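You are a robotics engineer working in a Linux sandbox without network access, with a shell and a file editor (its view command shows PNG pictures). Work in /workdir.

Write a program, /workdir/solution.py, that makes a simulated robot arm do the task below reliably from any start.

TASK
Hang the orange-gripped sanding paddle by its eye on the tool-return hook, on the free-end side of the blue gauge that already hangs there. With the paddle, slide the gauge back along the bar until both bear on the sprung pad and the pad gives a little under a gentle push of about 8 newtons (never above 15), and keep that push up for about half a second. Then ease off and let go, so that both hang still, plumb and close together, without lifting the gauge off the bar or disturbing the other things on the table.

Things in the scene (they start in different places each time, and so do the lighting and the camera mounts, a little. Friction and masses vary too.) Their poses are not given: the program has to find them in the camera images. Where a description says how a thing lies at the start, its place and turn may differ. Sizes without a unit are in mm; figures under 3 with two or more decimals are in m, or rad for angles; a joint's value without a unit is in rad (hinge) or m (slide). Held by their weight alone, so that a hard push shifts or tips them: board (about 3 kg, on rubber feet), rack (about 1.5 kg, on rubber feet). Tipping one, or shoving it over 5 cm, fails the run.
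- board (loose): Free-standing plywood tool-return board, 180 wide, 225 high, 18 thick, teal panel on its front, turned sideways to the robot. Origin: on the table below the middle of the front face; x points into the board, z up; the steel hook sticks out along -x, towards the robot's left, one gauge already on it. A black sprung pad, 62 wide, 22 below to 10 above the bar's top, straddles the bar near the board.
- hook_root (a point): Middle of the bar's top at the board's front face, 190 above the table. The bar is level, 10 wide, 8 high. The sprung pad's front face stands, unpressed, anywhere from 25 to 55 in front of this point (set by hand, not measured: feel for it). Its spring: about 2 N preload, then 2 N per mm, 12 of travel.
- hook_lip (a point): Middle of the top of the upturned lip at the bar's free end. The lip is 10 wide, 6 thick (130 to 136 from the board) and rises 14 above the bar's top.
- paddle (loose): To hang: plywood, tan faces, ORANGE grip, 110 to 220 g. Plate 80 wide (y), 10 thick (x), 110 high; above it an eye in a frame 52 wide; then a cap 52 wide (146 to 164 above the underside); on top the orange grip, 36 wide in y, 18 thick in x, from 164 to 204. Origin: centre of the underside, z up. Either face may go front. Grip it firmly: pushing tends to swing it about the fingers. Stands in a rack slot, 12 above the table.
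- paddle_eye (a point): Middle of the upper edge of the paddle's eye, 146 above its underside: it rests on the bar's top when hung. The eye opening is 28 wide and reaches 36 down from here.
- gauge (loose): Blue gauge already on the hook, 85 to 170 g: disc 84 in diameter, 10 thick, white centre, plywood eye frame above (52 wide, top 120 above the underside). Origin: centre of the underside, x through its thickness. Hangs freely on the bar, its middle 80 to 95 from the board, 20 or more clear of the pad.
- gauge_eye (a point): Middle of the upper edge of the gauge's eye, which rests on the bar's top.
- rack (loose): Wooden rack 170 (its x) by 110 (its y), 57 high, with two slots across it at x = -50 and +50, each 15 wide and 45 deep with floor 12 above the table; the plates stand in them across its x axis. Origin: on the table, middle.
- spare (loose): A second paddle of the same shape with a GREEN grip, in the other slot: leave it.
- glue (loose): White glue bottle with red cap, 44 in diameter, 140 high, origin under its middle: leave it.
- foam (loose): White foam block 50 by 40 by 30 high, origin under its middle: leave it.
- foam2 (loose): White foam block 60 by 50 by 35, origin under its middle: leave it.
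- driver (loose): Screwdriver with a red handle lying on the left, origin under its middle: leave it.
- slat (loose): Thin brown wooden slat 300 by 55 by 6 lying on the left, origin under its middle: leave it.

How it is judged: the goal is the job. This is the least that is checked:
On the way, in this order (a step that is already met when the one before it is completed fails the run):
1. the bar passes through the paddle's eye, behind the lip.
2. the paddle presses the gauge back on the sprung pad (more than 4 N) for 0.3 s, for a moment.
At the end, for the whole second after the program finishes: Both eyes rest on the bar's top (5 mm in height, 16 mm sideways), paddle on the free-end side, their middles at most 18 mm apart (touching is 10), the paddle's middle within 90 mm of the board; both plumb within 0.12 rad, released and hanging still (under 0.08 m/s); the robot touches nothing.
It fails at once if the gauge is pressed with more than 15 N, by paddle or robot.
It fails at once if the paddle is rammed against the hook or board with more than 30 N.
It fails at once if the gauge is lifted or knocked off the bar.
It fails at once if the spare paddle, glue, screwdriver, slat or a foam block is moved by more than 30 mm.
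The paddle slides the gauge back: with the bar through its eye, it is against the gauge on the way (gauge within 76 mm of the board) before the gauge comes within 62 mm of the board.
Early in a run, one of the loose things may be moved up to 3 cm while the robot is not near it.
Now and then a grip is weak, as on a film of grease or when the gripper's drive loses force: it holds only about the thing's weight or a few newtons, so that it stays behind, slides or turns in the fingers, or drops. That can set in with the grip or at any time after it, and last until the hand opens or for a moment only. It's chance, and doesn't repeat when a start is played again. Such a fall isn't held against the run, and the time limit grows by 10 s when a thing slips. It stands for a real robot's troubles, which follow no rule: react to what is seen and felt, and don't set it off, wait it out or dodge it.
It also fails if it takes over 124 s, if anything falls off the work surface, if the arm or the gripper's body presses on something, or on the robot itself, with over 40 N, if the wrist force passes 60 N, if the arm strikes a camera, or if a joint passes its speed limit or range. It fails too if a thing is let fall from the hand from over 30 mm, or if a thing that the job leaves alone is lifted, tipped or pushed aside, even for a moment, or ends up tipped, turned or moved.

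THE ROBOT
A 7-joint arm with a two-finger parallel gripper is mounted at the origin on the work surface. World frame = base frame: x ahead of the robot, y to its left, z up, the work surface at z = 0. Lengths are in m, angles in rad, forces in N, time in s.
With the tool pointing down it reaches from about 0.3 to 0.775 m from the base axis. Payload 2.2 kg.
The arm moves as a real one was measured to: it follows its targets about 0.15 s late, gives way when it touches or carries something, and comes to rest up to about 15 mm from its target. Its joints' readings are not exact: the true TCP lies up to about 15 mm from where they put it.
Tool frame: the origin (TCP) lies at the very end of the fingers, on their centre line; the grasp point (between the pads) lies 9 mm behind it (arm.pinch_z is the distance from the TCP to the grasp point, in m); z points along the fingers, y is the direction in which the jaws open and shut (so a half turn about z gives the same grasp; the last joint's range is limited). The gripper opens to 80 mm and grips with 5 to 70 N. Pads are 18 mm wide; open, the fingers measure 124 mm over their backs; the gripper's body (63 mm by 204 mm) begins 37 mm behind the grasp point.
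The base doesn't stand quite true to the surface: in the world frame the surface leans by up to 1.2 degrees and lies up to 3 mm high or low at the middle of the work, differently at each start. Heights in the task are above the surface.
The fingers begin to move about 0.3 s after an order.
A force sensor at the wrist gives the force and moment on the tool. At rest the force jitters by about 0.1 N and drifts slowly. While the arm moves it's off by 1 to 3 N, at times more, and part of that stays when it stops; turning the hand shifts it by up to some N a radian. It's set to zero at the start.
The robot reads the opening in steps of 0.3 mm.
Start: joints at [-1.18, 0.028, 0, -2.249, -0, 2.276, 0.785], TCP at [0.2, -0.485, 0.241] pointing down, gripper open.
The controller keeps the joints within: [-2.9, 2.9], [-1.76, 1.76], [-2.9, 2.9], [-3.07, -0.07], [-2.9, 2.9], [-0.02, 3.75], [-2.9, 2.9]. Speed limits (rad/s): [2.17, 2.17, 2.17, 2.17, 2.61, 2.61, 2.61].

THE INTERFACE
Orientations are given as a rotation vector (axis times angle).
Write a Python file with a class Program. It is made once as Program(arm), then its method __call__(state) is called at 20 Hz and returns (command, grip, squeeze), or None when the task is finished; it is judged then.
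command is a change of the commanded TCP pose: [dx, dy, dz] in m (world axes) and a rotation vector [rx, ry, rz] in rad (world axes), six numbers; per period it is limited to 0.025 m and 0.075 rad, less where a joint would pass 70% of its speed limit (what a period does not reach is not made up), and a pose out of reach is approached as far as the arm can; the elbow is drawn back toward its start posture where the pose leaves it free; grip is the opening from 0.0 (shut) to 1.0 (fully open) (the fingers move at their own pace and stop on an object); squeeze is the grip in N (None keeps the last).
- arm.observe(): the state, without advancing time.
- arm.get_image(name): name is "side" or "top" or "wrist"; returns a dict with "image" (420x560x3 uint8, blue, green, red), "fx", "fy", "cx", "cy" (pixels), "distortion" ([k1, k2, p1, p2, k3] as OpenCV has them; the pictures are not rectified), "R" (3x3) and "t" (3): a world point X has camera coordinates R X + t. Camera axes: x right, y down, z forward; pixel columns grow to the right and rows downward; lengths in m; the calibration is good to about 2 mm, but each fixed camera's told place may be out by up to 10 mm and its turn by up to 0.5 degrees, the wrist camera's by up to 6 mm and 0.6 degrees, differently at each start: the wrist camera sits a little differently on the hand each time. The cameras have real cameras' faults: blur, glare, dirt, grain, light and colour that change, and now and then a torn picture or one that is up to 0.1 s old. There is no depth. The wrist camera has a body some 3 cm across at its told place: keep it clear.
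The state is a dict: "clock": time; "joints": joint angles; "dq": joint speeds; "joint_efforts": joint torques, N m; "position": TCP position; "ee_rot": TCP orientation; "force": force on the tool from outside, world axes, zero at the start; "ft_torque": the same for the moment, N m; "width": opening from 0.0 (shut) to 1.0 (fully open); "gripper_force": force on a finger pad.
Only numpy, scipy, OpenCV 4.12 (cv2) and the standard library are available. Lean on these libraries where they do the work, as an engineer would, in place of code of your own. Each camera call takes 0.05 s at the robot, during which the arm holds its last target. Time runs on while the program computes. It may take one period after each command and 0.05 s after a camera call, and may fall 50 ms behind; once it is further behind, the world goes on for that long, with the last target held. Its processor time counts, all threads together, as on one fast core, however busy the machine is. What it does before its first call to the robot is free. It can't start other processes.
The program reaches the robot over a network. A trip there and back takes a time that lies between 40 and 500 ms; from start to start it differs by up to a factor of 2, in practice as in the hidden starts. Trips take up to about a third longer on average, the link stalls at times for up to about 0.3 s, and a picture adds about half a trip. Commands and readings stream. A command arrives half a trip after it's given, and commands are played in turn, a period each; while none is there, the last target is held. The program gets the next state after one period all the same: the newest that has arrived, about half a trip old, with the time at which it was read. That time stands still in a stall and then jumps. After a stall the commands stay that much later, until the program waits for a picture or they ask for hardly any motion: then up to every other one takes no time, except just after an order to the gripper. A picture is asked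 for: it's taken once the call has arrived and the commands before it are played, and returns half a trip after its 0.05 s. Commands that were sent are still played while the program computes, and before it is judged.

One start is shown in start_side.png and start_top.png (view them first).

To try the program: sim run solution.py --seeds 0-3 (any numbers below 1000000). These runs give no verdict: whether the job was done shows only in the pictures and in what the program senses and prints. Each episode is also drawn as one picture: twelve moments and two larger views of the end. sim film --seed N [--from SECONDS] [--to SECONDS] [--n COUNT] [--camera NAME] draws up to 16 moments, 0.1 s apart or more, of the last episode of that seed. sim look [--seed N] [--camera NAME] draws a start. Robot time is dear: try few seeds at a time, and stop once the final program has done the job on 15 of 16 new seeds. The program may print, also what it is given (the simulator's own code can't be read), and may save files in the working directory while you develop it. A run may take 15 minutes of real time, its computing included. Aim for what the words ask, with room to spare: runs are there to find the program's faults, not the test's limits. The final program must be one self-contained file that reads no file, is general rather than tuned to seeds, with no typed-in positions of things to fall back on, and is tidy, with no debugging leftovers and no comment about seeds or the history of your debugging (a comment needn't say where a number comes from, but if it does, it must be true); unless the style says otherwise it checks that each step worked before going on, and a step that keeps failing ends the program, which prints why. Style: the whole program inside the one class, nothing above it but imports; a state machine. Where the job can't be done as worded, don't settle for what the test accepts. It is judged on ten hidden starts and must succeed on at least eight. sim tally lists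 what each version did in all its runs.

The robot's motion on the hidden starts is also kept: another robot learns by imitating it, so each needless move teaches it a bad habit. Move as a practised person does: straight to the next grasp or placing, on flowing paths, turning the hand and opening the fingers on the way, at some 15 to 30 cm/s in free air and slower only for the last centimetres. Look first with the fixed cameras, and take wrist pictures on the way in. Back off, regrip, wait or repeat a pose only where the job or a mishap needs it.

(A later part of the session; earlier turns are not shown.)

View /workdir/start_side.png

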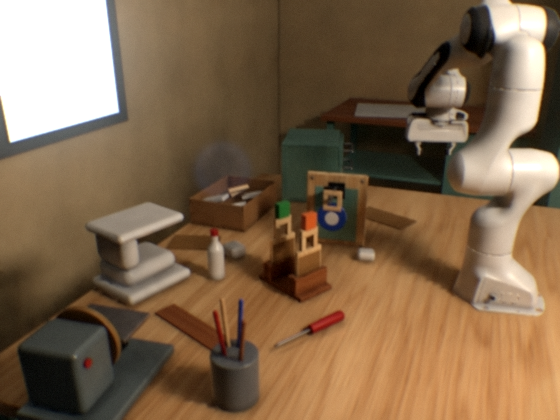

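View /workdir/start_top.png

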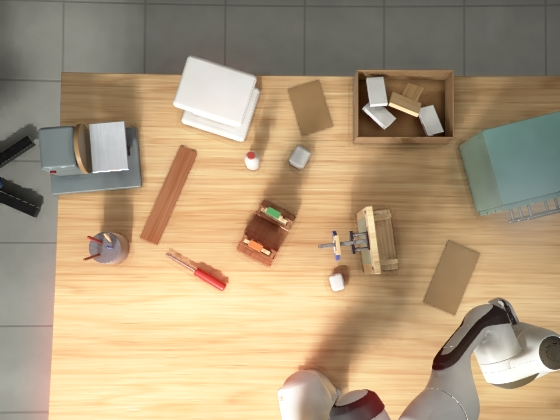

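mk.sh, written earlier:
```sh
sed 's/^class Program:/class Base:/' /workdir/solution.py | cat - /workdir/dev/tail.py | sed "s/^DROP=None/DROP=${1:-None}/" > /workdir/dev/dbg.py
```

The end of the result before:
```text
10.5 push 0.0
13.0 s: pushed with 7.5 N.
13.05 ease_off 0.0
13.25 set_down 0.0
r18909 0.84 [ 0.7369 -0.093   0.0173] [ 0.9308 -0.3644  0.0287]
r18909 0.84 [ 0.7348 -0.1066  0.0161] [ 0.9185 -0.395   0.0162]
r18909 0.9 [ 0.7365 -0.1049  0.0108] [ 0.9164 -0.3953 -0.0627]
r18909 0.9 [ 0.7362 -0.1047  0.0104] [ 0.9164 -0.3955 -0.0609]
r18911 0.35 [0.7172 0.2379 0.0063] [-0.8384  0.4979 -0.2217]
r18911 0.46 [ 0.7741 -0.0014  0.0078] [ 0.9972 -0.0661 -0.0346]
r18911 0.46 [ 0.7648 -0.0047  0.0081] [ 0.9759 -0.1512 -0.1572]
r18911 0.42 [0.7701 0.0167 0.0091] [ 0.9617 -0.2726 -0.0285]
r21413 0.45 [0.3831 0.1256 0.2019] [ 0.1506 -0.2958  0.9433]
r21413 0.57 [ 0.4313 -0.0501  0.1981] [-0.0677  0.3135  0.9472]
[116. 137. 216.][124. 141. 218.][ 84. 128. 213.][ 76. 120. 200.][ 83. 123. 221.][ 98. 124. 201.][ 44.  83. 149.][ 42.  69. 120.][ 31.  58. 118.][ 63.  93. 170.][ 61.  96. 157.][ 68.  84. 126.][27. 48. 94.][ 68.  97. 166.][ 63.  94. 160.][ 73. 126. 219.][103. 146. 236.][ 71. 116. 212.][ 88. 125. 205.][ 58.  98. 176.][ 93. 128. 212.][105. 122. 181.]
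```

```bash
cd /workdir && wc -l solution.py && sed -n 1,520p solution.py
```

```bash
cd /workdir && sed -n 520,1100p solution.py
```

```bash
cd /workdir && cat dev/mk.sh dev/ed.py; cat dev/sum.py; sim tally
```

```text
1005 solution.py
import collections
import itertools

import cv2
import numpy as np
from scipy.interpolate import BSpline
from scipy.optimize import least_squares
from scipy.spatial.distance import cdist
from scipy.spatial.transform import Rotation


class Program:
    # Shapes are boxes in mm: x0, x1, y0, y1, z0, z1, part, and how much the edges along x, y and z
    # count in a fit. Sizes that the task does not give were measured in wrist pictures.
    BODY, GAUGE, PAD, PANEL = range(4)
    # The paddle's frame is at the middle of the top of its grip.
    PADDLE = [(-9, 9, -18, 18, -40, 0, BODY, 2, 2, 2),
              (-5, 5, -26, 26, -58, -40, BODY, 1, 1, 1),
              (-5, 5, -26, -14, -94, -58, BODY, 1, 1, 1),
              (-5, 5, 14, 26, -94, -58, BODY, 1, 1, 1),
              (-5, 5, -40, 40, -204, -94, BODY, 1, 1, 1)]
    # The rack's frame is that of the paddle in its first slot.
    RACK = [(-35, 135, -55, 55, -216, -204, BODY, 1, 1, 1),
            (-15.5, -7.5, -55, 55, -204, -159, BODY, 0.3, 0.3, 0.3),
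            (7.5, 15.5, -55, 55, -204, -159, BODY, 0.3, 0.3, 0.3),
            (84.5, 92.5, -55, 55, -204, -159, BODY, 0.3, 0.3, 0.3),
            (107.5, 115.5, -55, 55, -204, -159, BODY, 0.3, 0.3, 0.3)]
    # The board's frame is at the hook's root. Gauge and pad are drawn at the middle of their range.
    # The short ends of lip, gauge and pad count most, as they alone tell length and distance.
    BOARD = [(0, 18, -90, 90, -190, 35, PANEL, 0.5, 0.4, 0.4),
             (-4, 0, -25, 25, -20, 10, BODY, 0.5, 0.5, 0.5),
             (-136, -4, -5, 5, -8, 0, BODY, 0.7, 1, 1),
             (-136, -130, -5, 5, 0, 14, BODY, 2, 4, 1),
             (-93, -83, -26, 26, 0, 13, GAUGE, 5, 0.8, 1),
             (-93, -83, -26, 26, -45, -36, GAUGE, 0.5, 0.3, 0.5),
             (-93, -83, -26, -14, -36, 0, GAUGE, 0.5, 0.5, 1),
             (-93, -83, 14, 26, -36, 0, GAUGE, 0.5, 0.5, 1),
             (-40, -32, -31, -7, -22, 10, PAD, 1.5, 0.7, 0.7),
             (-40, -32, 7, 31, -22, 10, PAD, 1.5, 0.7, 0.7)]
    DISC = (-93, -83, -65, 42)  # the gauge's disc: x0, x1, height of its middle, radius
    # Room for the fingers, the gripper's body, the wrist and the camera, in the hand's frame.
    HAND = [(-11, 11, -54, 54, -46, 0), (-32, 32, -102, 102, -120, -46),
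            (-55, 55, -55, 55, -400, -120), (30, 98, -40, -4, -125, -75)]

    # Lengths below are in m, speeds in m/s, forces in N.
    PERIOD = 0.05
    FULL_OPENING = 0.080
    OPENING = 0.064          # leaves 14 mm on each side of the grip
    FIRM, LIGHT = 70.0, 5.0  # grips; the light one lets the paddle swing between the fingers
    GRASP_DEPTH = 0.028      # of the TCP below the top of the grip
    EYE = 0.058              # of the eye's upper edge below the top of the grip
    LENGTH = 0.204           # of the paddle
    THREAD_GAP = 0.021       # from bar to the eye's upper edge with bar and lip centred in the eye
    SLIDE_GAP = 0.004        # the same while pushing
    BEFORE_LIP = -0.160      # places of the paddle's middle along the bar
    BEHIND_LIP = -0.120
    FIRST_PAD = -0.070       # the earliest and the latest at which the gauge can meet the pad
    LAST_PAD = -0.040
    PUSH = 8.0
    STIFFNESS = 550.0        # N/m, roughly, of arm and pad together
    LAG = 11                 # periods, roughly, from a command to the state that shows it
    JOINT_SPEED = 1.35       # rad/s, below what the controller would cut short
    TRIES = 4
    FLIP = Rotation.from_rotvec([np.pi, 0, 0])  # from the paddle's axes to those of the hand on it
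    ABOUT_TURN = Rotation.from_rotvec([0, 0, np.pi])  # the paddle's faces are alike

    # The arm: links (a, d, alpha), and the springs and joint friction (N m) that fit its logged motion.
    LINKS = [(0, 0.333, 0), (0, 0, -np.pi / 2), (0, 0.316, np.pi / 2), (0.0825, 0, np.pi / 2),
             (-0.0825, 0.384, -np.pi / 2), (0, 0, np.pi / 2), (0.088, 0, np.pi / 2)]
    JOINT_SPRINGS = np.diag([40, 30, 50, 25, 35, 25, 10])
    HAND_SPRINGS = np.diag([700, 700, 700, 11, 11, 11])
    FRICTION = np.array([0.3, 0.8, 0.3, 0.8, 0.7, 0.9, 0.4])

    def __init__(self, arm):
        cv2.setNumThreads(1)
        self.arm = arm
        second = [(b[0] + 100, b[1] + 100, *b[2:]) for b in self.PADDLE]
        self.rack_model = self.edge_model(self.RACK + self.PADDLE + second, 10)
        self.paddle_model = self.edge_model(self.PADDLE, 5)
        self.far_paddle_model = self.edge_model(self.PADDLE, 11)
        self.racked_model, self.hung_model = (  # what shows above the rack, and above the gauge
            dict(self.paddle_model, weight=self.paddle_model["weight"] * (self.paddle_model["p"][:, 2] > z))
            for z in (-0.14, -0.057))
        self.board_model = self.edge_model(self.BOARD, 5, self.DISC)
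        self.far_board_model = self.edge_model(self.BOARD, 11, self.DISC)

        # Poses are pairs (position, Rotation).
        self.paddle = self.spare = self.board = None
        self.slot = None              # the paddle as it stood in the rack
        self.held = None              # the paddle in the hand's frame, while it is gripped
        self.mount_error = None       # of the wrist camera, in the hand's frame
        self.pushed_to = None         # where along the bar the paddle was under the full push
        self.opening, self.squeeze = self.FULL_OPENING, self.FIRM
        self.now = self.target = self.sent = None
        self.trim = np.zeros(6)
        self.lead = np.zeros(6)
        self.drag = np.zeros(7)       # which way each joint's friction acts, -1 to 1
        self.trimming = True
        self.trail = collections.deque(maxlen=18)
        self.forces = collections.deque(maxlen=3)
        self.visits = collections.Counter()
        self.state = self.steps = None
        self.enter("survey")

    # ------------------------------------------------------------------ the state machine
    # A state is a generator method: it sets self.target and self.opening, yields once per period
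    # and returns the name of the next state, or None at the end.

    def __call__(self, state):
        self.now = state
        self.forces.append(state["force"])
        if self.target is None:
            self.target = self.sent = self.hand()
        if self.held is not None and self.width() < 0.028:
            self.enter(self.again("lost", "the paddle slipped out of the fingers"))
        while self.state is not None:
            try:
                next(self.steps)
                return self.command(), self.opening / self.FULL_OPENING, self.squeeze
            except StopIteration as finished:
                self.enter(finished.value)
        return None

    def enter(self, name):
        self.state, self.trimming = name, True
        if name is not None:
            self.steps = getattr(self, name)()

    def again(self, name, why):
        """The state that makes up for a failed step, or None if that step keeps failing."""
        self.visits[why] += 1
        if self.visits[why] >= self.TRIES:
            print(f"Giving up: {why}, {self.TRIES} times.")
            return None
        self.say(why)
        return name

    def say(self, text):
        print(f"{self.now['clock']:.1f} s: {text}.")

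    def survey(self):
        """Find rack and board with the top camera."""
        view = self.look("top")
        rack_score, self.spare = self.survey_rack(view)
        board_score, self.board = self.survey_board(view)
        yield
        if min(rack_score, board_score) < 0.27:
            return self.again("survey", "rack or board not found from above")
        place, rot = self.compose(self.spare, ([0.1, 0, 0], Rotation.identity()))
        if rot.apply([1, 0, 0])[0] < 0:
            rot = rot * self.ABOUT_TURN
        self.paddle = (place, rot)
        return "reach"

    def reach(self):
        """Pass over the board to just above the paddle, turning and shaping the hand on the way."""
        self.opening = self.OPENING
        goal = self.hand_over(self.paddle, 0.065)
        via = []
        if np.linalg.norm(goal[0] - self.target[0]) > 0.25:
            for share in (0.15, 0.6):
                point = (self.target[0] + share * (goal[0] - self.target[0]))[:2]
                via.append(np.r_[point * max(1, 0.42 / np.linalg.norm(point)), 0.325])
        yield from self.glide(via, goal, 0.30)
        return "sight_paddle"

    def sight_paddle(self):
        """Fix the standing paddle's pose with the wrist camera."""
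        yield from self.pause(0.25)
        view = self.look("wrist")
        found, pose = self.find_paddle(view, self.racked_model, self.paddle, 0.06)
        if found < 0.5 or not self.is_orange(view, pose):
            why = "the paddle is not seen in the rack"
            return self.again("hunt" if self.visits[why] else "sight_paddle", why)
        self.spare = (pose[0] - self.spare[1].apply([0.1, 0, 0]), self.spare[1])
        self.paddle = self.slot = pose
        return "grasp"

    def grasp(self):
        """Come down astride the grip and close on its narrow sides."""
        if (yield from self.take_hold(self.hand_over(self.paddle, -self.GRASP_DEPTH), self.FIRM)):
            return "carry"
        yield from self.let_go(self.hand_over(self.paddle, 0.065))
        return self.again("sight_paddle", "no firm hold on the paddle")

    def carry(self):
        """Draw the paddle out of its slot and swing it round to a place high in front of the hook."""
        start = self.target[0]
        for underside in (0.165, 0.240):  # above the glue bottle, or above everything
            goal = self.hand_at_bar(-0.186, underside + self.LENGTH - self.EYE - 0.190)
            corner = np.r_[start[:2], goal[0][2]]
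            path = self.plan([corner, corner], goal, 0.25, turn=(0.3, 0.97), gentle_start=0.04)
            if self.is_clear(path):
                break
        yield from self.follow(path)
        return "sight_hook"

    def sight_hook(self):
        """Fix the hook's pose, and the paddle's in the hand, from above."""
        yield from self.pause(0.3)
        view = self.look("wrist")
        if not self.sight_held(view):
            return self.again("sight_hook", "the paddle is not made out in the hand")
        found, pose, _ = self.find_hook(view, self.board, 0.05)
        if found < 0.56:
            yield from self.glide([], self.moved(self.target, np.array([0, 0, 0.04, 0, 0, 0])), 0.15)
            return self.again("sight_hook", "the hook is not seen")
        self.board = pose
        goal = self.hand_at_bar(self.BEFORE_LIP, self.THREAD_GAP)
        above = self.hand_at_bar(self.BEFORE_LIP - 0.012, self.THREAD_GAP + 0.05)[0]
        yield from self.glide([above], goal, 0.16, gentle_end=0.015)
        return "line_up"

    def line_up(self):
        """Measure eye and lip in one close picture, and bring the eye in line with the bar."""
        yield from self.pause(0.25)
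        view = self.look("wrist")
        found, pose, _ = self.find_hook(view, self.board, 0.0)
        if found < 0.45 or not self.sight_held(view):
            return self.again("line_up", "eye and lip are not made out")
        # The close picture tells best where the lip lies; the higher one told its height and tilt better.
        lip = np.array([-0.133, 0, 0])
        near, far = (p[0] + p[1].apply(lip) for p in (pose, self.board))
        ray = self.ray(view, near)
        self.board = (near + ray * 0.65 * (far - near)[2] / ray[2] - self.board[1].apply(lip), self.board[1])
        if np.hypot(*(self.eye_on_bar()[1:] - [0, self.THREAD_GAP])) > 0.004:
            goal = self.hand_at_bar(self.BEFORE_LIP + 0.006, self.THREAD_GAP)
            yield from self.glide([], goal, 0.04)
            yield from self.settle(0.003, self.board[1].apply([1, 0, 0]))
        return "thread"

    def thread(self):
        """Pass the eye over the lip, sink it to just above the bar and slide the gauge along."""
        self.rest_force = self.force()
        marks = [(self.BEFORE_LIP + 0.014, self.THREAD_GAP), (self.BEHIND_LIP - 0.008, self.THREAD_GAP),
                 (self.BEHIND_LIP + 0.002, self.THREAD_GAP), (self.BEHIND_LIP + 0.018, self.SLIDE_GAP),
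                 (self.BEHIND_LIP + 0.028, self.SLIDE_GAP)]
        goal = self.hand_at_bar(self.FIRST_PAD - 0.008, self.SLIDE_GAP)
        path = self.plan([self.hand_at_bar(*m)[0] for m in marks], goal, 0.04, turn=(0, 0.2), end_speed=0.02)
        if (yield from self.follow(path, limit=4.0)):
            return "push"
        if self.eye_on_bar()[0] > self.BEHIND_LIP:
            return self.again("set_down", "the paddle dragged on the bar")
        yield from self.glide([], self.hand_at_bar(self.BEFORE_LIP, self.THREAD_GAP), 0.05)
        why = "the paddle caught on the hook"
        if self.visits[why]:  # a fresh look did not help: the bar's height is the least certain
            self.board = self.moved(self.board, np.array([0, 0, 0.007 * (-2) ** (self.visits[why] - 1), 0, 0, 0]))
        return self.again("line_up", why)

    def push(self):
        """Feel for the pad, build the push up, and keep it for about half a second."""
        steps = collections.deque(maxlen=self.LAG)
        kept, last_reading = 0, None
        for _ in range(240):
            force = self.push_force()
            self.trimming &= force < 2.0
            coming = force + self.STIFFNESS * sum(steps)  # once the commands under way are played
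            step = np.clip(0.4 * (self.PUSH + 0.3 - coming) / self.STIFFNESS, -0.002, 0.015 * self.PERIOD)
            steps.append(step if self.now["clock"] != last_reading else 0.0)  # never push on blind
            last_reading = self.now["clock"]
            self.nudge([steps[-1], 0, 0])
            kept = kept + 1 if force > self.PUSH - 0.7 else 0
            if kept > 2:  # the push lasts about half a second more before easing off sets in
                self.pushed_to = self.eye_on_bar()[0]
                self.say(f"pushed with {force:.1f} N")
                return "ease_off"
            if self.eye_on_bar()[0] > self.LAST_PAD + 0.012:
                break
            yield
        return self.again("ease_off", "the push did not build up")

    def ease_off(self):
        """Back off until the pad is unloaded."""
        self.trimming = False
        reached = self.eye_on_bar()[0]
        steps = collections.deque(maxlen=self.LAG)
        for _ in range(60):
            force = self.push_force()
            if force < 3.0 or self.eye_on_bar()[0] < reached - 0.006:
                break
            coming = force + self.STIFFNESS * sum(steps)
            steps.append(np.clip(-0.3 * (coming + 1.5) / self.STIFFNESS, -0.03 * self.PERIOD, 0))
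            self.nudge([steps[-1], 0, 0])
            yield
        return "set_down"

    def set_down(self):
        """Lower the paddle until the bar takes its weight."""
        for _ in range(30):
            borne = self.force()[2] - self.rest_force[2]
            if borne > (1.2 if self.eye_on_bar()[2] < self.SLIDE_GAP - 0.001 else 2.5):
                break
            self.nudge([0, 0, -0.007 * self.PERIOD])
            yield
        return "release"

    def release(self):
        """Open and rise clear of the grip."""
        self.paddle = self.hanging_at(self.eye_on_bar()[0])
        yield from self.let_go(self.hand_over(self.paddle, 0.04))
        return "inspect"

    def inspect(self):
        """See that the paddle hangs plumb on the bar, up against the gauge it has pushed home."""
        yield from self.pause(0.25)
        view = self.look("wrist")
        found, pose = self.find_paddle(view, self.hung_model, self.paddle, 0.04)
        if found < 0.55 or not self.is_orange(view, pose):
            why = "the paddle is not seen on the hook"
            return self.again("hunt" if self.visits[why] > 1 else "inspect", why)
        place, rot = self.relative(self.board, pose)
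        eye, tilt = place + rot.apply([0, 0, -self.EYE]), np.arccos(rot.apply([0, 0, 1])[2])
        on_bar = abs(eye[1]) < 0.014 and abs(eye[2]) < 0.012
        ray = self.board[1].inv().apply(self.ray(view, pose[0]))
        if on_bar:  # the bar's height tells the distance better than the grip's size does
            eye -= ray * eye[2] / ray[2]
            pose = self.compose(self.hanging_at(eye[0]), ([0, eye[1], 0], Rotation.identity()))
        self.paddle = pose
        if not on_bar or self.pushed_to is None or eye[0] < self.pushed_to - 0.011 or tilt > 0.11:
            return self.again("regrip", "paddle and gauge are not home yet")
        self.say(f"done; the paddle hangs {-1000 * eye[0]:.0f} mm from the board, {tilt:.2f} rad off plumb")
        return None

    def regrip(self):
        """Take the hanging paddle afresh and bring it just off the bar for another push."""
        if not (yield from self.take_hold(self.hand_over(self.paddle, -self.GRASP_DEPTH), self.FIRM)):
            yield from self.let_go(self.hand_over(self.paddle, 0.04))
            return self.again("inspect", "no firm hold on the paddle")
        along, _, gap = self.eye_on_bar()
        along = max(along - 0.003, self.BEHIND_LIP)
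        over_lip = self.hand_at_bar(along, max(gap, 0) + self.SLIDE_GAP)[0]
        yield from self.glide([over_lip] * 2, self.hand_at_bar(along, self.SLIDE_GAP), 0.03)
        yield from self.pause(0.6)
        self.rest_force, self.pushed_to = self.force(), None
        return "push"

    def lost(self):
        """The fingers have shut on nothing: go to where the paddle must have stayed."""
        along, aside, gap = self.eye_on_bar()
        if along > -0.148 and abs(aside) < 0.015 and gap < 0.03:
            self.paddle = self.hanging_at(min(along, self.LAST_PAD))
            yield from self.let_go(self.hand_over(self.paddle, 0.04))
            return "inspect"
        self.held, self.opening = None, self.OPENING
        self.paddle = self.slot
        return "reach" if np.linalg.norm((self.hand()[0] - self.slot[0])[:2]) < 0.02 else "hunt"

    def hunt(self):
        """Look down from high up for a paddle that has fallen, from a new place at each try."""
        why = "the fallen paddle is not seen"
        facing = self.target[1].apply([1, 0, 0])
        rot = Rotation.from_rotvec([0, 0, np.arctan2(facing[1], facing[0])]) * self.FLIP
        corner = self.aloft(self.target[0])
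        goal = self.aloft(corner + rot.apply([(0, -0.15, 0.25, -0.05)[self.visits[why]], 0, 0]))
        yield from self.glide([corner], (goal, rot), 0.2, turn=(0.4, 1))
        yield from self.pause(0.8)
        found, pose = self.find_fallen(self.look("wrist"))
        if found < 0.55:
            return self.again("hunt", why)
        self.paddle = pose
        return "pick_up"

    def pick_up(self):
        """Pinch the fallen paddle's grip from above, and stand it up by swinging it about its foot."""
        goal = self.choose_pinch()
        if goal is None:
            print("Giving up: the paddle lies where the hand cannot get at it.")
            return None
        look = self.compose(goal, ([0, 0, -0.085], Rotation.identity()))
        yield from self.glide([self.aloft(look[0])] * 2, look, 0.18, turn=(0, 0.6))
        yield from self.pause(0.4)
        found, pose = self.find_paddle(self.look("wrist"), self.paddle_model, self.paddle, 0.012)
        if found < 0.45:
            return self.again("hunt", "the fallen paddle is not made out from near")
        goal = self.compose(pose, self.relative(self.paddle, goal))
        if pose[1].apply([0, 1, 0]) @ goal[1].apply([0, 1, 0]) > 0:
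            pose = (pose[0], pose[1] * self.ABOUT_TURN)
        self.paddle = pose
        leaning = pose[1].apply([0, 0, 1])[2] < 0.97
        if not (yield from self.take_hold(goal, self.LIGHT if leaning else self.FIRM)):
            yield from self.let_go(look)
            return self.again("hunt", "no hold on the fallen paddle")
        if leaning:
            *via, upright = self.standing_up(self.target)
            yield from self.glide([pose[0] for pose in via], upright, 0.12)
            yield from self.pause(0.4)
            self.held, self.squeeze = self.relative(self.hand_over(pose, -self.GRASP_DEPTH), pose), self.FIRM
            yield from self.pause(0.4)
        return "carry"

    # ------------------------------------------------------------------ parts of states

    def take_hold(self, goal, squeeze):
        """Bring the open fingers round the grip and close them; tells whether they hold it."""
        self.rest_force = self.force()
        axis = goal[1].apply([0, 0, 1])
        path = self.plan([goal[0] - 0.053 * axis], goal, 0.16, turn=(0, 0.6), gentle_end=0.02)
        if not (yield from self.follow(path, limit=6.0)) and (goal[0] - self.hand()[0]) @ axis > 0.008:
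            return False
        yield from self.settle(0.004, axis)
        self.opening, self.squeeze, self.trimming = 0.0, squeeze, False
        for _ in range(45):
            yield
            if abs(self.width() - 0.036) < 0.003 and self.now["gripper_force"] > 0.6 * squeeze:
                self.held = self.relative(self.hand(), self.paddle)
                self.held[0][1] = 0.0  # the fingers centre it
                self.trimming = True
                return True
        return False

    def let_go(self, goal):
        """Open the fingers and, once they are clear of the grip, move to a pose."""
        self.held, self.opening, self.trimming = None, self.OPENING, False
        for _ in range(40):
            if self.width() > 0.042:
                break
            yield
        self.trimming = True
        yield from self.glide([], goal, 0.15)

    def sight_held(self, view):
        """Measure how the paddle sits in the hand; tells whether it was made out.

        Between the fingers it can only slide, and swing about the line that joins them.
        """
        hand, model = self.hand(), self.paddle_model
        spread = (0.003, 0.003, 0.003, 0.015, 0.03, 0.015)
        best = self.refine(view, model, self.compose(hand, self.held), spread)
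        if best[0] < 0.62:
            x, z = np.meshgrid(np.arange(-0.012, 0.0121, 0.0015), np.arange(-0.008, 0.0281, 0.0015))
            shifts = hand[1].apply(np.c_[x.ravel(), np.zeros(x.size), z.ravel()])
            pinch = np.array([0, 0, self.arm.pinch_z])
            tries = []
            for swing in np.arange(-0.42, 0.43, 0.03):
                pivot = self.compose(hand, (-pinch, Rotation.from_rotvec([0, swing, 0])))
                pose = self.compose(pivot, (pinch - [0, 0, self.GRASP_DEPTH], self.FLIP))
                tries.append(self.search(view, self.edge_maps(view, 2.2), model, pose, shifts, [0]))
            fits = [self.refine(view, model, t[1], spread) for t in sorted(tries, key=lambda t: -t[0])[:3]]
            best = max([best, *fits], key=lambda f: f[0])
        if best[0] < 0.42:
            return False
        self.held = self.relative(hand, best[1])
        return True

    def is_clear(self, path):
        """Whether the carried paddle keeps well away from the spare and the hook along a path."""
        across = np.outer(np.linspace(-1, 1, 9), [0, 1, 0])
        spare = self.spare[1].apply(0.026 * across) + self.spare[0]
        hook = self.board[1].apply(np.outer(np.linspace(-0.136, -0.08, 6), [1, 0, 0])) + self.board[0]
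        things = np.vstack([spare, hook])[:, :2]
        return all(cdist((rot.apply(0.04 * across) + place)[:, :2], things).min() > 0.04 for place, rot in path)

    def standing_up(self, pinch):
        """The hand's poses that swing the pinched paddle upright about its foot, ending hand down."""
        foot = self.paddle[0] + self.paddle[1].apply([0, 0, -self.LENGTH])
        swing, level = (Rotation.align_vectors([0, 0, 1], axis)[0]
                        for axis in (self.paddle[1].apply([0, 0, 1]), pinch[1].apply([0, 0, -1])))
        reach = pinch[0] + pinch[1].apply([0, 0, -self.arm.pinch_z]) - foot
        poses = []
        for share in (0.2, 0.4, 0.6, 0.8, 1.0):
            pivot = (foot + 1.02 * (swing ** share).apply(reach), level ** share * pinch[1])
            poses.append(self.compose(pivot, ([0, 0, self.arm.pinch_z], Rotation.identity())))
        return poses

    def choose_pinch(self):
        """The hand's pose on the fallen paddle that keeps it best clear of board and rack, if any does."""
        rack = self.rack_model["p"]
        rack = rack[(rack[:, 0] < 0.05) | (rack[:, 2] < -0.158)]
        things = np.vstack([self.spare[1].apply(rack) + self.spare[0],
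                            self.board[1].apply(self.board_model["p"]) + self.board[0]])
        pinch = self.paddle[0] + self.paddle[1].apply([0, 0, self.arm.pinch_z - self.GRASP_DEPTH])
        pinch[2] += 0.003
        jaw = self.paddle[1].apply([0, 1, 0])
        best = (0.0, None)
        for side, tilt in itertools.product((1, -1), (0, -0.4, 0.4)):
            rot = Rotation.align_vectors([side * jaw, [0, 0, -1]], [[0, 1, 0], [0, 0, 1]], [np.inf, 1])[0]
            facing = rot.apply([1, 0, 0])
            if not -2.2 < np.arctan2(facing[1], facing[0]) - np.arctan2(pinch[1], pinch[0]) + 0.3 < 1.5:
                continue  # too near the end of the last joint's range, or the long way round from the hook
            rot = rot * Rotation.from_rotvec([0, tilt, 0])
            goal = (pinch + rot.apply([0, 0, self.arm.pinch_z]), rot)
            way = [self.compose(goal, ([0, 0, -back], Rotation.identity())) for back in (0, 0.04, 0.085)]
            if not 0.3 < np.linalg.norm(self.compose(goal, ([0, 0, -0.22], rot))[0][:2]) < 0.77:
                continue  # the wrist cannot get there
            room = min(self.hand_clearance(pose, things) for pose in way + self.standing_up(goal))
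            best = max(best, (min(room, 0.02) - 0.005 * abs(tilt), goal), key=lambda b: b[0])
        return best[1]

    def hand_clearance(self, pose, points):
        """The least distance from some world points to the hand at a pose."""
        local = pose[1].inv().apply(points - pose[0])[:, None]
        boxes = np.array(self.HAND) / 1000
        return np.linalg.norm(local - np.clip(local, boxes[:, 0::2], boxes[:, 1::2]), axis=2).min()

    def look(self, camera):
        """Take a picture. The wrist camera's told place is corrected by where it sees the fingers."""
        view = self.make_view(self.arm.get_image(camera))
        self.now = self.arm.observe()
        stray = self.difference(self.hand(), self.target)
        if np.linalg.norm(stray[:3]) > 0.018 or np.linalg.norm(stray[3:]) > 0.08:
            self.target = self.hand()  # the controller has cut some steps short: go on from here
            self.sent, self.trim = self.moved(self.target, self.lead), np.zeros(6)
        self.trail.extend([self.target] * self.trail.maxlen)
        if camera == "wrist":
            place, rot = self.hand()
            if self.mount_error is None and self.held is None:
                found, seen = self.find_fingers(view, (place, rot), self.width())
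                if found > 0.3:
                    self.mount_error = rot.inv().apply(seen - place)
            if self.mount_error is not None:
                view["t"] = view["t"] + view["R"] @ rot.apply(self.mount_error)
        return view

    # ------------------------------------------------------------------ poses and readings

    @staticmethod
    def compose(a, b):
        return a[0] + a[1].apply(b[0]), a[1] * b[1]

    @staticmethod
```

```text
    @staticmethod
    def relative(a, b):
        """Pose b in the frame of pose a."""
        return a[1].inv().apply(b[0] - a[0]), a[1].inv() * b[1]

    @staticmethod
    def difference(a, b):
        """The shift and the rotation vector, in world axes, that take pose a to pose b."""
        return np.r_[b[0] - a[0], (b[1] * a[1].inv()).as_rotvec()]

    @staticmethod
    def moved(pose, step):
        return pose[0] + step[:3], Rotation.from_rotvec(step[3:]) * pose[1]

    @staticmethod
    def aloft(place):
        """A point above all things, as nearly over a place as is well within reach."""
        radius = np.linalg.norm(place[:2])
        return np.r_[place[:2] * np.clip(radius, 0.35, 0.69) / radius, 0.32]

    def hand(self):
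        return np.array(self.now["position"]), Rotation.from_rotvec(self.now["ee_rot"])

    def width(self):
        return self.now["width"] * self.FULL_OPENING

    def force(self):
        return np.mean(self.forces, axis=0)

    def push_force(self):
        return (self.rest_force - self.force()) @ self.board[1].apply([1, 0, 0])

    def hand_over(self, paddle, height):
        """The hand in line with a paddle, its TCP some way above the top of the grip."""
        return self.compose(paddle, ([0, 0, height], self.FLIP))

    def hanging_at(self, along, gap=0.0):
        """The pose of a plumb paddle with its eye's upper edge above a place on the bar's line."""
        return self.compose(self.board, ([along, 0, gap + self.EYE], Rotation.identity()))

    def hand_at_bar(self, along, gap):
        """The hand's pose that holds the paddle there."""
        return self.compose(self.hanging_at(along, gap), self.relative(self.held, (np.zeros(3), Rotation.identity())))

    def eye_on_bar(self):
        """Where the upper edge of the held paddle's eye is, in the board's frame."""
        place, rot = self.relative(self.board, self.compose(self.hand(), self.held))
        return place + rot.apply([0, 0, -self.EYE])

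    # ------------------------------------------------------------------ motion

    def command(self):
        """The step to the target, allowing for the arm's friction and sag unless it bears on something."""
        previous = self.trail[-1] if self.trail else self.target
        self.trail.append(self.target)
        jacobian = self.jacobian()
        if self.trimming:
            self.update_lead(jacobian, self.difference(previous, self.target))
            self.update_trim()
        step = self.difference(self.sent, self.moved(self.target, self.lead + self.trim))
        step /= max(1, np.linalg.norm(step[:3]) / 0.024, np.linalg.norm(step[3:]) / 0.072,
                    np.abs(np.linalg.pinv(jacobian) @ step).max() / (self.JOINT_SPEED * self.PERIOD))
        self.sent = self.moved(self.sent, step)
        return step

    def jacobian(self):
        frame, axes, origins = np.eye(4), [], []
        for (a, d, alpha), q in zip(self.LINKS, self.now["joints"]):
            ca, sa, c, s = np.cos(alpha), np.sin(alpha), np.cos(q), np.sin(q)
            frame = frame @ [[c, -s, 0, a], [s * ca, c * ca, -sa, -sa * d], [s * sa, c * sa, ca, ca * d], [0, 0, 0, 1]]
            axes.append(frame[:3, 2])
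            origins.append(frame[:3, 3])
        return np.hstack([np.cross(axes, self.now["position"] - np.array(origins)), axes]).T

    def update_lead(self, jacobian, motion):
        """How far the command must lead the target to overcome joint friction and weight."""
        turn = np.linalg.pinv(jacobian) @ motion
        self.drag += (np.sign(turn) - self.drag) * np.minimum(0.4, np.abs(turn) / 0.002)
        torque = self.FRICTION * self.drag + jacobian[2] * (2.0 if self.held is None else 3.2)
        springs = self.JOINT_SPRINGS + jacobian.T @ self.HAND_SPRINGS @ jacobian
        self.lead = jacobian @ np.linalg.solve(springs, torque)

    def update_trim(self):
        """In slow moves, gradually take out what is left of the hand's distance from its path."""
        if np.linalg.norm(self.target[0] - self.trail[0][0]) > 0.08:
            self.trim *= 0.95
            return
        hand = self.hand()
        played = list(self.trail)[:-5] or [self.target]
        nearest = min(reversed(played), key=lambda pose: np.linalg.norm(pose[0] - hand[0]))
        bound = np.repeat([0.005, 0.02], 3)
        error = np.clip(self.difference(hand, nearest), -bound, bound)
        self.trim = np.clip(self.trim + 0.05 * error, -2 * bound, 2 * bound)

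    def plan(self, via, goal, speed, turn=(0.0, 1.0), gentle_start=0.0, gentle_end=0.0, end_speed=0.0):
        """One pose per period along a spline from the target, guided by via points, to a goal.

        The hand turns over the share of the way given by turn, and keeps to 7 cm/s over the
        gentle lengths at the two ends.
        """
        points = np.array([self.target[0], *via, goal[0]])
        degree = min(3, len(points) - 1)
        knots = np.r_[np.zeros(degree), np.linspace(0, 1, len(points) - degree + 1), np.ones(degree)]
        curve = BSpline(knots, points, degree)(np.linspace(0, 1, 200))
        steps = np.linalg.norm(np.diff(curve, axis=0), axis=1) + 1e-7
        way = np.r_[0, np.cumsum(steps)]
        share = np.clip((way / way[-1] - turn[0]) / (turn[1] - turn[0]), 0, 1)
        share = share * share * (3 - 2 * share)
        swing = (goal[1] * self.target[1].inv()).as_rotvec()
        pace = np.minimum(speed, 1.3 / (np.linalg.norm(swing) * np.gradient(share, way) + 1e-6))
        pace[(way < gentle_start) | (way > way[-1] - gentle_end)] = min(speed, 0.07)
        pace[0], pace[-1] = 0.0, end_speed
        pace = np.sqrt((pace ** 2 + 2 * 0.55 * np.abs(way[:, None] - way)).min(1))  # at most 0.55 m/s^2
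        times = np.r_[0, np.cumsum(2 * steps / (pace[1:] + pace[:-1]))]
        ticks = np.arange(1, np.ceil(times[-1] / self.PERIOD) + 1) * self.PERIOD
        places = np.stack([np.interp(ticks, times, c) for c in curve.T], 1)
        return [(place, Rotation.from_rotvec(swing * s) * self.target[1])
                for place, s in zip(places, np.interp(ticks, times, share))]

    def follow(self, path, limit=np.inf):
        """Play a path; stops, and returns False, if the force strays too far from self.rest_force."""
        for pose in path:
            if limit < np.inf and np.linalg.norm(self.force() - self.rest_force) > limit:
                self.target = self.hand()
                return False
            self.target = pose
            yield
        return True

    def glide(self, via, goal, speed, **options):
        yield from self.follow(self.plan(via, goal, speed, **options))

    def nudge(self, shift):
        """Move the target by a step given in the board's frame."""
        self.target = (self.target[0] + self.board[1].apply(shift), self.target[1])

    def pause(self, seconds):
        for _ in range(round(seconds / self.PERIOD)):
            yield

    def settle(self, tolerance, axis):
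        """Give the trim a moment, if it needs one, to bring the hand onto a line through the target."""
        for _ in range(30):
            if np.linalg.norm(np.cross(self.target[0] - self.hand()[0], axis)) < tolerance:
                return
            yield

    # ------------------------------------------------------------------ finding things

    def colour_spots(self, view, height, colour, count):
        """The places within reach, at a given height, where a colour stands out most."""
        x, y = np.meshgrid(np.arange(0.2, 0.8, 0.003), np.arange(-0.6, 0.6, 0.003))
        places = np.stack([x, y, np.full_like(x, height)], -1)
        plan = cv2.remap(view["image"], self.pixels(view, places).astype(np.float32), None, cv2.INTER_LINEAR)
        plan = cv2.GaussianBlur(plan, (0, 0), 1)
        others = np.delete(plan, colour, 2).max(2)
        excess = np.maximum((plan[..., colour] - others) / (plan[..., colour] + 40), 0)
        excess = cv2.GaussianBlur(excess, (0, 0), 2) - cv2.GaussianBlur(excess, (0, 0), 8)
        excess[(np.hypot(x, y) < 0.3) | (np.hypot(x, y) > 0.78)] = 0
        spots = []
        for _ in range(count):
            spots.append(places.reshape(-1, 3)[excess.argmax()])
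            excess[np.linalg.norm(places - spots[-1], axis=2) < 0.09] = 0
        return spots

    def survey_rack(self, view):
        """The spare's pose, its x axis pointing to the other slot, from the top camera."""
        maps, best = self.edge_maps(view, 1.0), (0.0, None)
        for spot in self.colour_spots(view, 0.216, 1, 2):
            score, pose, _ = self.search(view, maps, self.rack_model, (spot, Rotation.identity()),
                                         self.grid(0.006, 0.003), np.radians(np.arange(0, 360, 4)))
            best = max(best, (score, pose), key=lambda b: b[0])
            if score > 0.3:
                break
        return best

    def survey_board(self, view):
        """The board's pose from the top camera, starting from the blue of the gauge."""
        maps, best = self.edge_maps(view, 1.0), (0.0, None)
        slides = [(self.GAUGE, (-0.005, 0, 0.005)), (self.PAD, np.linspace(-0.012, 0.012, 5))]
        for spot in self.colour_spots(view, 0.14, 0, 3):
            for yaw in np.radians(np.arange(-130, -45, 4)):
                rot = Rotation.from_rotvec([0, 0, yaw])
                pose = (spot + rot.apply([0.088, 0, 0.05]), rot)
                shifts = rot.apply(self.grid(0.051, 0.003))
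                shifts = shifts[np.abs(shifts @ rot.apply([1, 0, 0])) < 0.016]
                score, pose, _ = self.search(view, maps, self.far_board_model, pose, shifts, [0], slides)
                best = max(best, (score, pose), key=lambda b: b[0])
            if best[0] > 0.3:
                break
        return best

    def find_paddle(self, view, model, guess, reach):
        """A paddle near a guess in a wrist picture: (share of edges found, pose)."""
        ray = self.ray(view, guess[0])
        shifts = self.grid(reach, 0.003, np.outer([-0.012, 0, 0.012], ray))
        pose = self.search(view, self.edge_maps(view, 2.2), model, guess, shifts, (-0.1, 0, 0.1))[1]
        shifts = self.grid(0.003, 0.001, np.outer(np.arange(-0.012, 0.0121, 0.003), ray))
        tries = [self.search(view, self.edge_maps(view, 1.2), model,
                             (pose[0], pose[1] * Rotation.from_rotvec([0, lean, 0])), shifts, (-0.05, 0, 0.05))
                 for lean in (-0.1, -0.05, 0, 0.05, 0.1)]
        fits = [self.refine(view, model, t[1], (0.01, 0.01, 0.01, 0.03, 0.05, 0.05))
                for t in sorted(tries, key=lambda t: -t[0])[:2]]
        return max(fits, key=lambda f: f[0])[:2]

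    def find_fallen(self, view):
        """A paddle that stands, leans or lies anywhere in a wrist picture: (share of edges found, pose)."""
        blue, green, red = cv2.split(cv2.GaussianBlur(view["image"], (0, 0), 3))
        orange = np.minimum(red - green, 2.5 * (green - blue))
        orange -= cv2.GaussianBlur(orange, (0, 0), 25)
        eye, maps, tries = -view["R"].T @ view["t"], self.edge_maps(view, 1.5), []

        def shows_face(place, rot):  # seen edge on, the shape would fit almost anything
            return abs(self.ray(view, place) @ rot.apply([1, 0, 0])) > 0.25

        for _ in range(2):
            near = cv2.circle(np.zeros_like(orange), cv2.minMaxLoc(orange)[3], 30, 1, -1)
            moments = cv2.moments(near * np.maximum(orange - 0.6 * orange.max(), 0))
            middle = np.array([moments["m10"], moments["m01"]]) / (moments["m00"] + 1e-9)
            orange[near > 0] = 0
            ray = view["R"].T @ np.r_[(middle - view["c"]) / view["f"], 1]
            for lean, yaw in itertools.product((0, 18, 36, 52, 66, 78, 89, 102), np.arange(0, 360, 7.5)):
                rot = Rotation.from_euler("yz", [lean, yaw], degrees=True)
                height = max(0.012, 0.008 + 0.184 * np.cos(np.radians(lean)))
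                top = eye + ray * (height - eye[2]) / ray[2] + rot.apply([0, 0, 0.02])
                if shows_face(top, rot):
                    tries.append(self.search(view, maps, self.far_paddle_model, (top, rot),
                                             self.grid(0.008, 0.004), [0]))
        fits = [self.refine(view, self.paddle_model, t[1], (0.01, 0.01, 0.01, 0.1, 0.1, 0.1), reaches=(7, 5, 3, 2, 2))
                for t in sorted(tries, key=lambda t: -t[0])[:8]]
        return max(((found * self.is_orange(view, pose) * shows_face(*pose), pose) for found, pose, _ in fits),
                   key=lambda f: f[0])

    def is_orange(self, view, paddle):
        """Whether the picture is orange where a paddle's grip would be, rather than green or red."""
        u, v = np.clip(self.pixels(view, paddle[0] + paddle[1].apply([0, 0, -0.01])), 3, np.array(view["image"].shape[1::-1]) - 4).astype(int)
        blue, green, red = view["image"][v - 3:v + 4, u - 3:u + 4].mean((0, 1))
        return red > green > blue

    def find_hook(self, view, guess, reach):
        """The board's pose near a guess in a wrist picture: (share of edges found, pose).

        With no reach, the guess is taken to be good to a few millimetres.
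        """
        model, pose = self.board_model, guess
        middle = np.array([-0.09, 0, 0])
        ray = self.ray(view, guess[0] + guess[1].apply(middle))

        def slides(step):  # a slide of the panel stands for a tilt, as only its foot is in view
            return [(part, np.arange(-span, span + step / 2, step))
                    for part, span in ((self.GAUGE, 0.008), (self.PAD, 0.016), (self.PANEL, 0.008))]

        if reach:
            shifts = self.grid(reach, 0.004, np.outer([-0.012, 0, 0.012], ray))
            pose = self.search(view, self.edge_maps(view, 2.2), self.far_board_model, pose, shifts,
                               (-0.06, 0, 0.06), slides(0.004))[1]
        along, depth = (0.015, 0.018) if reach else (0.009, 0.008)
        level = self.grid(along, 0.0015)
        level = pose[1].apply(level[np.abs(level[:, 1]) < 0.004])
        maps = self.edge_maps(view, 1.2)
        if reach:
            turns = np.arange(-0.04, 0.041, 0.02)
            pose = (pose[0], self.search(view, maps, model, pose, level[::2], turns, slides(0.004))[1][1])
        tries = [self.search(view, maps, model, pose, level + d * ray, [0], slides(0.002))
                 for d in np.linspace(-depth, depth, 6 if reach else 5)]
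        fits = []
        for _, start, (gauge, pad, foot) in tries:
            tilt = Rotation.from_rotvec([0, -foot / 0.19, 0])
            start = self.compose(start, (middle - tilt.apply(middle), tilt))
            placed = self.slide_parts(model, ((self.GAUGE, gauge), (self.PAD, pad)))
            on_gauge, on_pad = ((placed["part"] == part)[:, None] for part in (self.GAUGE, self.PAD))
            twist = np.cross([0, 0, 1], placed["p"] - [gauge - 0.088, 0, 0])
            joints = [(on_gauge * [1, 0, 0], 0.003), (on_gauge * [0, 1, 0], 0.002), (on_gauge * twist, 0.02),
                      (on_pad * [1, 0, 0], 0.003)]
            found, fit, values = self.refine(view, placed, start, (0.01, 0.01, 0.01, 0.015, 0.015, 0.03), joints)
            fits.append((found, fit, np.array([gauge, pad]) + values[[0, 3]]))
        heights = np.array([fit[1][0][2] for fit in fits])
        return max(fits, key=lambda f: f[0] + 0.01 * np.sum(np.abs(heights - f[1][0][2]) < 0.002))

    def find_fingers(self, view, hand, opening):
        """Where the fingertips show the TCP to be in a wrist picture, and the share of edges found."""
        half = opening * 500
        model = self.edge_model([(-8.5, 8.5, half - 0.2, half + 8.2, -19, -4, self.BODY, 1, 1, 1),
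                                 (-8.5, 8.5, -half - 8.2, 0.2 - half, -19, -4, self.BODY, 1, 1, 1)], 2.7)
        shifts = self.grid(0.008, 0.001, np.outer(np.arange(-0.007, 0.008, 0.001), [0, 0, 1]))
        pose = self.search(view, self.edge_maps(view, 1.2), model, hand, shifts, [0])[1]
        found, pose, _ = self.refine(view, model, pose, (0.004,) * 3 + (0.005,) * 3, reaches=(3, 2, 2))
        return found, pose[0]

    # ------------------------------------------------------------------ fitting shapes to pictures

    def edge_model(self, boxes, step, disc=None):
        """Points along a shape's edges, each with its direction and its two faces' normals."""
        boxes = np.array(boxes, float)
        low, high, axes = boxes[:, 0:6:2], boxes[:, 1:6:2], np.eye(3)
        rows = []
        for lo, hi, part, weights in zip(low, high, boxes[:, 6], boxes[:, 7:]):
            for a, s, t in itertools.product(range(3), (-1, 1), (-1, 1)):
                n, m = s * axes[a - 1], t * axes[a - 2]
                count = max(1, round((hi[a] - lo[a]) / step))
                middle = (lo + hi) / 2 + (n + m) * (hi - lo) / 2
                for u in (np.arange(count) + 0.5) / count - 0.5:
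                    rows.append([*(middle + u * (hi - lo) * axes[a]), *axes[a], *n, *m, part, weights[a]])
        if disc:
            x0, x1, z, radius = disc
            angles = np.linspace(0, 2 * np.pi, round(2 * np.pi * radius / step) + 1)
            radials = np.c_[np.zeros_like(angles), np.cos(angles), np.sin(angles)]
            for n, m in zip(radials, radials[1:]):
                rim, tangent = [0, 0, z] + radius * (n + m) / np.linalg.norm(n + m), np.cross(axes[0], n)
                for x, side in ((x0, -1), (x1, 1)):
                    rows.append([*(rim + x * axes[0]), *tangent, *(side * axes[0]), *n, self.GAUGE, 0.5])
                    rows.append([*(rim + (x - side * 2.5) * axes[0]), *axes[0], *n, *m, self.GAUGE, 4])
        rows = np.array(rows)
        p, n, m = rows[:, :3], rows[:, 6:9], rows[:, 9:12]

        def solid(offset):
            q = (p + 0.2 * offset)[:, None]
            return ((q > low) & (q < high)).all(2).any(1)

        rows = rows[solid(n + m) | ~(solid(n - m) | solid(m - n))]  # flush seams are no edges
        return {"p": rows[:, :3] / 1000, "d": rows[:, 3:6], "n": rows[:, 6:9], "m": rows[:, 9:12],
                "part": rows[:, 12], "weight": rows[:, 13], "step": step / 1000,
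                "low": low / 1000, "high": high / 1000, "box_part": boxes[:, 6]}

    @staticmethod
    def slide_parts(model, slides):
        """A copy of a model with some parts moved along its x axis."""
        model = dict(model)
        for part, offset in slides:
            for key, tags in (("p", "part"), ("low", "box_part"), ("high", "box_part")):
                model[key] = model[key] + np.outer(model[tags] == part, [offset, 0, 0])
        return model

    @staticmethod
    def make_view(shot):
        """A picture without distortion, with its pinhole camera."""
        K = np.array([[shot["fx"], 0, shot["cx"]], [0, shot["fy"], shot["cy"]], [0, 0, 1]])
        image = shot["image"]
        if np.any(shot["distortion"]):
            image = cv2.undistort(image, K, np.asarray(shot["distortion"], float))
        R, t = np.asarray(shot["R"]), np.asarray(shot["t"])
        return {"image": image.astype(np.float32), "R": R, "t": t, "f": K[[0, 1], [0, 1]], "c": K[:2, 2],
                "maps": {}}

    @staticmethod
    def pixels(view, points):
        """Where world points lie in a picture."""
        c = points @ view["R"].T + view["t"]
        return c[..., :2] / np.maximum(c[..., 2:], 1e-3) * view["f"] + view["c"]

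    @staticmethod
    def ray(view, point):
        """The unit vector from the camera to a point."""
        ray = point + view["R"].T @ view["t"]
        return ray / np.linalg.norm(ray)

    @staticmethod
    def grid(reach, step, layers=((0, 0, 0),)):
        """Level shifts within a circle, repeated about each of some offsets."""
        side = np.arange(-round(reach / step), round(reach / step) + 1) * step
        shifts = np.stack(np.meshgrid(side, side, 0), -1).reshape(-1, 3)
        shifts = shifts[np.linalg.norm(shifts, axis=1) <= reach + step / 2]
        return np.vstack([shifts + layer for layer in layers])

    @staticmethod
    def edge_maps(view, blur):
        """Edge strength, 0 to 1, for each of eight edge directions; colour counts more than shade."""
        if blur not in view["maps"]:
            log = cv2.log(cv2.GaussianBlur(view["image"], (0, 0), blur) + 15)
            log = cv2.transform(log, np.float32([[0.33, 0.33, 0.33], [0, -1.5, 1.5], [1.5, -1.5, 0]]) * blur / 8)
            gx, gy = cv2.Sobel(log, -1, 1, 0), cv2.Sobel(log, -1, 0, 1)
            xx, xy, yy = (cv2.transform(a * b, np.ones((1, 3))) for a, b in ((gx, gx), (gx, gy), (gy, gy)))
            floor = 0.02 + 2 * float(np.median(np.sqrt(xx[::4, ::4] + yy[::4, ::4])))
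            maps = np.empty((8, *xx.shape), np.float32)
            for k in range(4):
                c, s = float(np.cos(k * np.pi / 8)), float(np.sin(k * np.pi / 8))
                along = np.abs(c * c * xx + 2 * c * s * xy + s * s * yy)
                lead = np.sqrt(np.abs(xx + yy - along)) - np.sqrt(along)
                lead /= np.abs(lead) + floor
                maps[k], maps[k + 4] = np.maximum(lead, 0), np.maximum(-lead, 0)
            maps[:, [0, -1]] = maps[:, :, [0, -1]] = 0.1  # what is out of the picture counts as plain
            view["maps"][blur] = maps
        return view["maps"][blur]

    @staticmethod
    def edge_weights(view, model, pose):
        """How much each edge point counts: less if foreshortened, nothing if hidden by the shape."""
        ray = pose[1].inv().apply(-view["R"].T @ view["t"] - pose[0]) - model["p"]
        unit = ray / np.linalg.norm(ray, axis=1, keepdims=True)
        facing = np.sort([(unit * model["n"]).sum(1), (unit * model["m"]).sum(1)], axis=0)
        crease = (facing[0] > 0.15) & ((model["n"] * model["m"]).sum(1) < 0.5)
        seen = crease | ((facing[1] > 0) & (facing[0] < 0))
        start, ray = model["p"][seen, None], ray[seen, None] + 1e-9
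        a, b = (model["low"] + 2e-4 - start) / ray, (model["high"] - 2e-4 - start) / ray
        enter, leave = np.minimum(a, b).max(2), np.maximum(a, b).min(2)
        seen[seen] = ~((enter < leave) & (leave > 0)).any(1)
        return seen * model["weight"] * np.linalg.norm(np.cross(unit, model["d"]), axis=1)

    def search(self, view, maps, model, pose, shifts, turns, slides=()):
        """The best of a grid of shifts and turns about the vertical: (score, pose, slides).

        slides lists (part, offsets): parts that may lie at several places along the model's x axis.
        """
        best = (-1.0, pose, [])
        size = np.array(maps.shape[:0:-1]) - 1
        moved = (shifts @ view["R"].T).astype(np.float32)
        for turn in turns:
            rot = Rotation.from_rotvec([0, 0, turn]) * pose[1]
            weight = self.edge_weights(view, model, (pose[0], rot))
            seen = weight > 0.1
            world, part, weight = rot.apply(model["p"][seen]) + pose[0], model["part"][seen], weight[seen]
            weight = (weight / weight.sum()).astype(np.float32)
            run = self.pixels(view, world + 1e-3 * rot.apply(model["d"][seen])) - self.pixels(view, world)
            layer = np.round(np.arctan2(run[:, 1], run[:, 0]) * 8 / np.pi).astype(np.int32) % 8

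            def strength(chosen, offset):
                c = (world[chosen] + rot.apply([offset, 0, 0])) @ view["R"].T + view["t"]
                x, y, z = (c[None, :, i].astype(np.float32) + moved[:, i, None] for i in range(3))
                u, v = (np.clip(a / z * float(view["f"][i]) + float(view["c"][i] + 0.5), 0,
                                float(size[i])).astype(np.int32) for i, a in enumerate((x, y)))
                return maps[layer[chosen], v, u] @ weight[chosen]

            tables = [np.array([strength(part == p, o) for o in offsets]) for p, offsets in slides]
            score = strength(~np.isin(part, [p for p, _ in slides]), 0) + sum(t.max(0) for t in tables)
            k = score.argmax()
            if score[k] > best[0]:
                slid = [offsets[table[:, k].argmax()] for (_, offsets), table in zip(slides, tables)]
                best = (float(score[k]), (pose[0] + shifts[k], rot), np.array(slid))
        return best

    def refine(self, view, model, pose, spread, joints=(), reaches=(5, 3, 2, 2)):
        """Fit a model to the edges near it: (share of edges found, pose, joint values).

        spread is how far the pose may be out: world x, y, z, then turns about the model's axes.
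        joints lists (motion of each point per unit, spread) for parts that can move.
        """
        fields = np.array([j[0] for j in joints]).reshape(len(joints), len(model["p"]), 3)
        spread = np.r_[spread, [j[1] for j in joints]]
        image = cv2.GaussianBlur(view["image"], (0, 0), 0.7)
        size = np.array(image.shape[1::-1])

        def place(x):
            x = x * spread
            now = (pose[0] + x[:3], pose[1] * Rotation.from_rotvec(x[3:6]))
            return now, now[1].apply(model["p"] + np.tensordot(x[6:], fields, 1)) + now[0]

        x = np.zeros(len(spread))
        for reach in reaches:
            now, world = place(x)
            uv = self.pixels(view, world)
            weight = self.edge_weights(view, model, now) * ((uv > 6) & (uv < size - 6)).all(1)
            seen = weight > 0.1
            if seen.sum() < 12:
                return 0.0, pose, np.zeros(len(joints))
            uv, weight = uv[seen], weight[seen]
            run = self.pixels(view, world[seen] + model["step"] * now[1].apply(model["d"][seen])) - uv
            normal = run[:, ::-1] * [1, -1] / np.linalg.norm(run, axis=1, keepdims=True)
            shift, clarity = self.nearest_edges(image, uv, run, normal, reach)
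            goal = uv + shift[:, None] * normal

            def miss(x):
                return ((self.pixels(view, place(x)[1][seen]) - goal) * normal).sum(1)

            def residuals(x):
                error = miss(x) / (0.25 * reach)
                return np.r_[clarity * np.sign(error) * np.sqrt(weight * np.log1p(error ** 2)), x]

            x = least_squares(residuals, x, method="lm", max_nfev=5 * (len(x) + 1), ftol=1e-2).x
        found = np.average(np.exp(-miss(x) ** 2) * np.minimum(1, 2 * clarity), weights=weight)
        return float(found), place(x)[0], (x * spread)[6:]

    @staticmethod
    def nearest_edges(image, uv, run, normal, reach):
        """For each short piece of edge: how far along its normal the picture has one, and how clear."""
        offsets = np.arange(-reach - 1, reach + 1.1, 0.5)
        taps = (uv[:, None, None] + offsets[None, :, None, None] * normal[:, None, None]
                + np.linspace(-0.4, 0.4, 5)[None, None, :, None] * run[:, None, None])
        colour = cv2.remap(image, taps.reshape(len(uv), -1, 2).astype(np.float32), None, cv2.INTER_CUBIC)
        colour = colour.reshape(len(uv), len(offsets), 5, 3).mean(2)
        slope = np.linalg.norm(colour[:, 2:] - colour[:, :-2], axis=2) / (colour.mean((1, 2))[:, None] + 30)
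        left, middle, right = slope[:, :-2], slope[:, 1:-1], slope[:, 2:]
        peaks = middle * ((middle >= left) & (middle > right))
        k = (peaks * np.exp(-(offsets[2:-2] / reach) ** 2)).argmax(1)
        left, middle, right, peak = (a[np.arange(len(uv)), k] for a in (left, middle, right, peaks))
        between = np.clip(0.25 * (right - left) / (2 * middle - left - right + 1e-9), -0.25, 0.25)
        return offsets[2:-2][k] + between, peak / (peak + 0.08)
```

```text
sed 's/^class Program:/class Base:/' /workdir/solution.py | cat - /workdir/dev/tail.py | sed "s/^DROP=None/DROP=${1:-None}/" > /workdir/dev/dbg.py
import re
class Ed:
    def __init__(s): s.s=open('/workdir/solution.py').read()
    def rep(s,a,b):
        assert s.s.count(a)==1,(s.s.count(a),a); s.s=s.s.replace(a,b)
    def meth(s,name,new):
        m=re.search(r'^    def %s\(.*?(?=^    def |^    @|^    # ---|\Z)'%name,s.s,re.S|re.M); assert m,name
        s.s=s.s[:m.start()]+(new.strip('\n')+'\n\n' if new else '')+s.s[m.end():]
    def save(s): open('/workdir/solution.py','w').write(s.s.rstrip()+'\n')
import sys;sys.path[:0]=['dev','.']
from util import *
for r in sys.argv[1:]:
    log,pics,ev=pickle.load(open(f'data/{r}.pkl','rb'))
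    E=np.array([l['eye'] for l in log if l['state']=='thread' and -.143<l['eye'][0]<-.123])*1000
    F=[(l['st']['clock'],(l['rest']-l['st']['force'])@l['board'][1].apply([1,0,0])) for l in log if l['state'] in('push','ease_off','set_down')];F=np.array(F)
    L=[l for l in log if l['state']=='release'];S=[l for l in log if l['state']=='set_down'];h=[p for p in pics if p['state']=='line_up'][-1]
    from solution import Program as P
    held=[p for p in pics if p['state']=='line_up'][-1];f=[f for f in held['fits'] if f[0]=='paddle'][0];st=held['st'];held=P.relative((st['position'],Rot.from_rotvec(st['ee_rot'])),f[1][1])
    st=L[4]['st'];po=P.compose((st['position'],Rot.from_rotvec(st['ee_rot'])),held);B=L[4]['board'];eye=B[1].inv().apply(po[0]+po[1].apply([0,0,-.058])-B[0])*1000
    print(r,'lip y %.1f..%.1f z %.1f..%.1f'%(E[:,1].min(),E[:,1].max(),E[:,2].min(),E[:,2].max()),'Fmax %.1f >7: %.2fs >4: %.2fs'%(F[:,1].max(),(F[:,1]>7).sum()*.05,(F[:,1]>4).sum()*.05),'deep %.1f'%(max(l['eye'][0] for l in log if l['state'] in('push','ease_off'))*1000),'release',eye.round(1),B[1].inv().apply(st['force']).round(1),'held',(held[0]*1000).round(1),'carryF %.1f'%max(np.linalg.norm(l['st']['force'][:2]) for l in log if l['state']=='carry'))
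version 1, dev/grab.py: 2 runs, on seeds 0-1; peak wrist force 0 N, highest fall 0 mm, largest shift of a thing to be left alone 0 mm
version 2, dev/explore.py: 2 runs, on seeds 3,7; peak wrist force 1 N, highest fall 0 mm, largest shift of a thing to be left alone 0 mm
version 3, dev/dbg.py: 1 runs, on seeds 3; peak wrist force 8 N, highest fall 0 mm, largest shift of a thing to be left alone 0 mm
version 4, dev/dbg.py: 4 runs, on seeds 8-11; peak wrist force 8 N, highest fall 0 mm, largest shift of a thing to be left alone 0 mm
version 5, dev/dbg.py: 6 runs, on seeds 12-17; peak wrist force 1 N, highest fall 0 mm, largest shift of a thing to be left alone 0 mm
version 6, dev/dbg.py: 4 runs, on seeds 12-15; peak wrist force 8 N, highest fall 0 mm, largest shift of a thing to be left alone 0 mm
version 7, dev/dbg.py: 2 runs, on seeds 16-17; peak wrist force 9 N, highest fall 128 mm, largest shift of a thing to be left alone 7 mm
version 8, dev/dbg.py: 1 runs, on seeds 20; peak wrist force 3 N, highest fall 42 mm, largest shift of a thing to be left alone 0 mm
version 9, dev/dbg.py: 1 runs, on seeds 19; peak wrist force 16 N, highest fall 1 mm, largest shift of a thing to be left alone 0 mm
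The program as it stands hasn't run.
```

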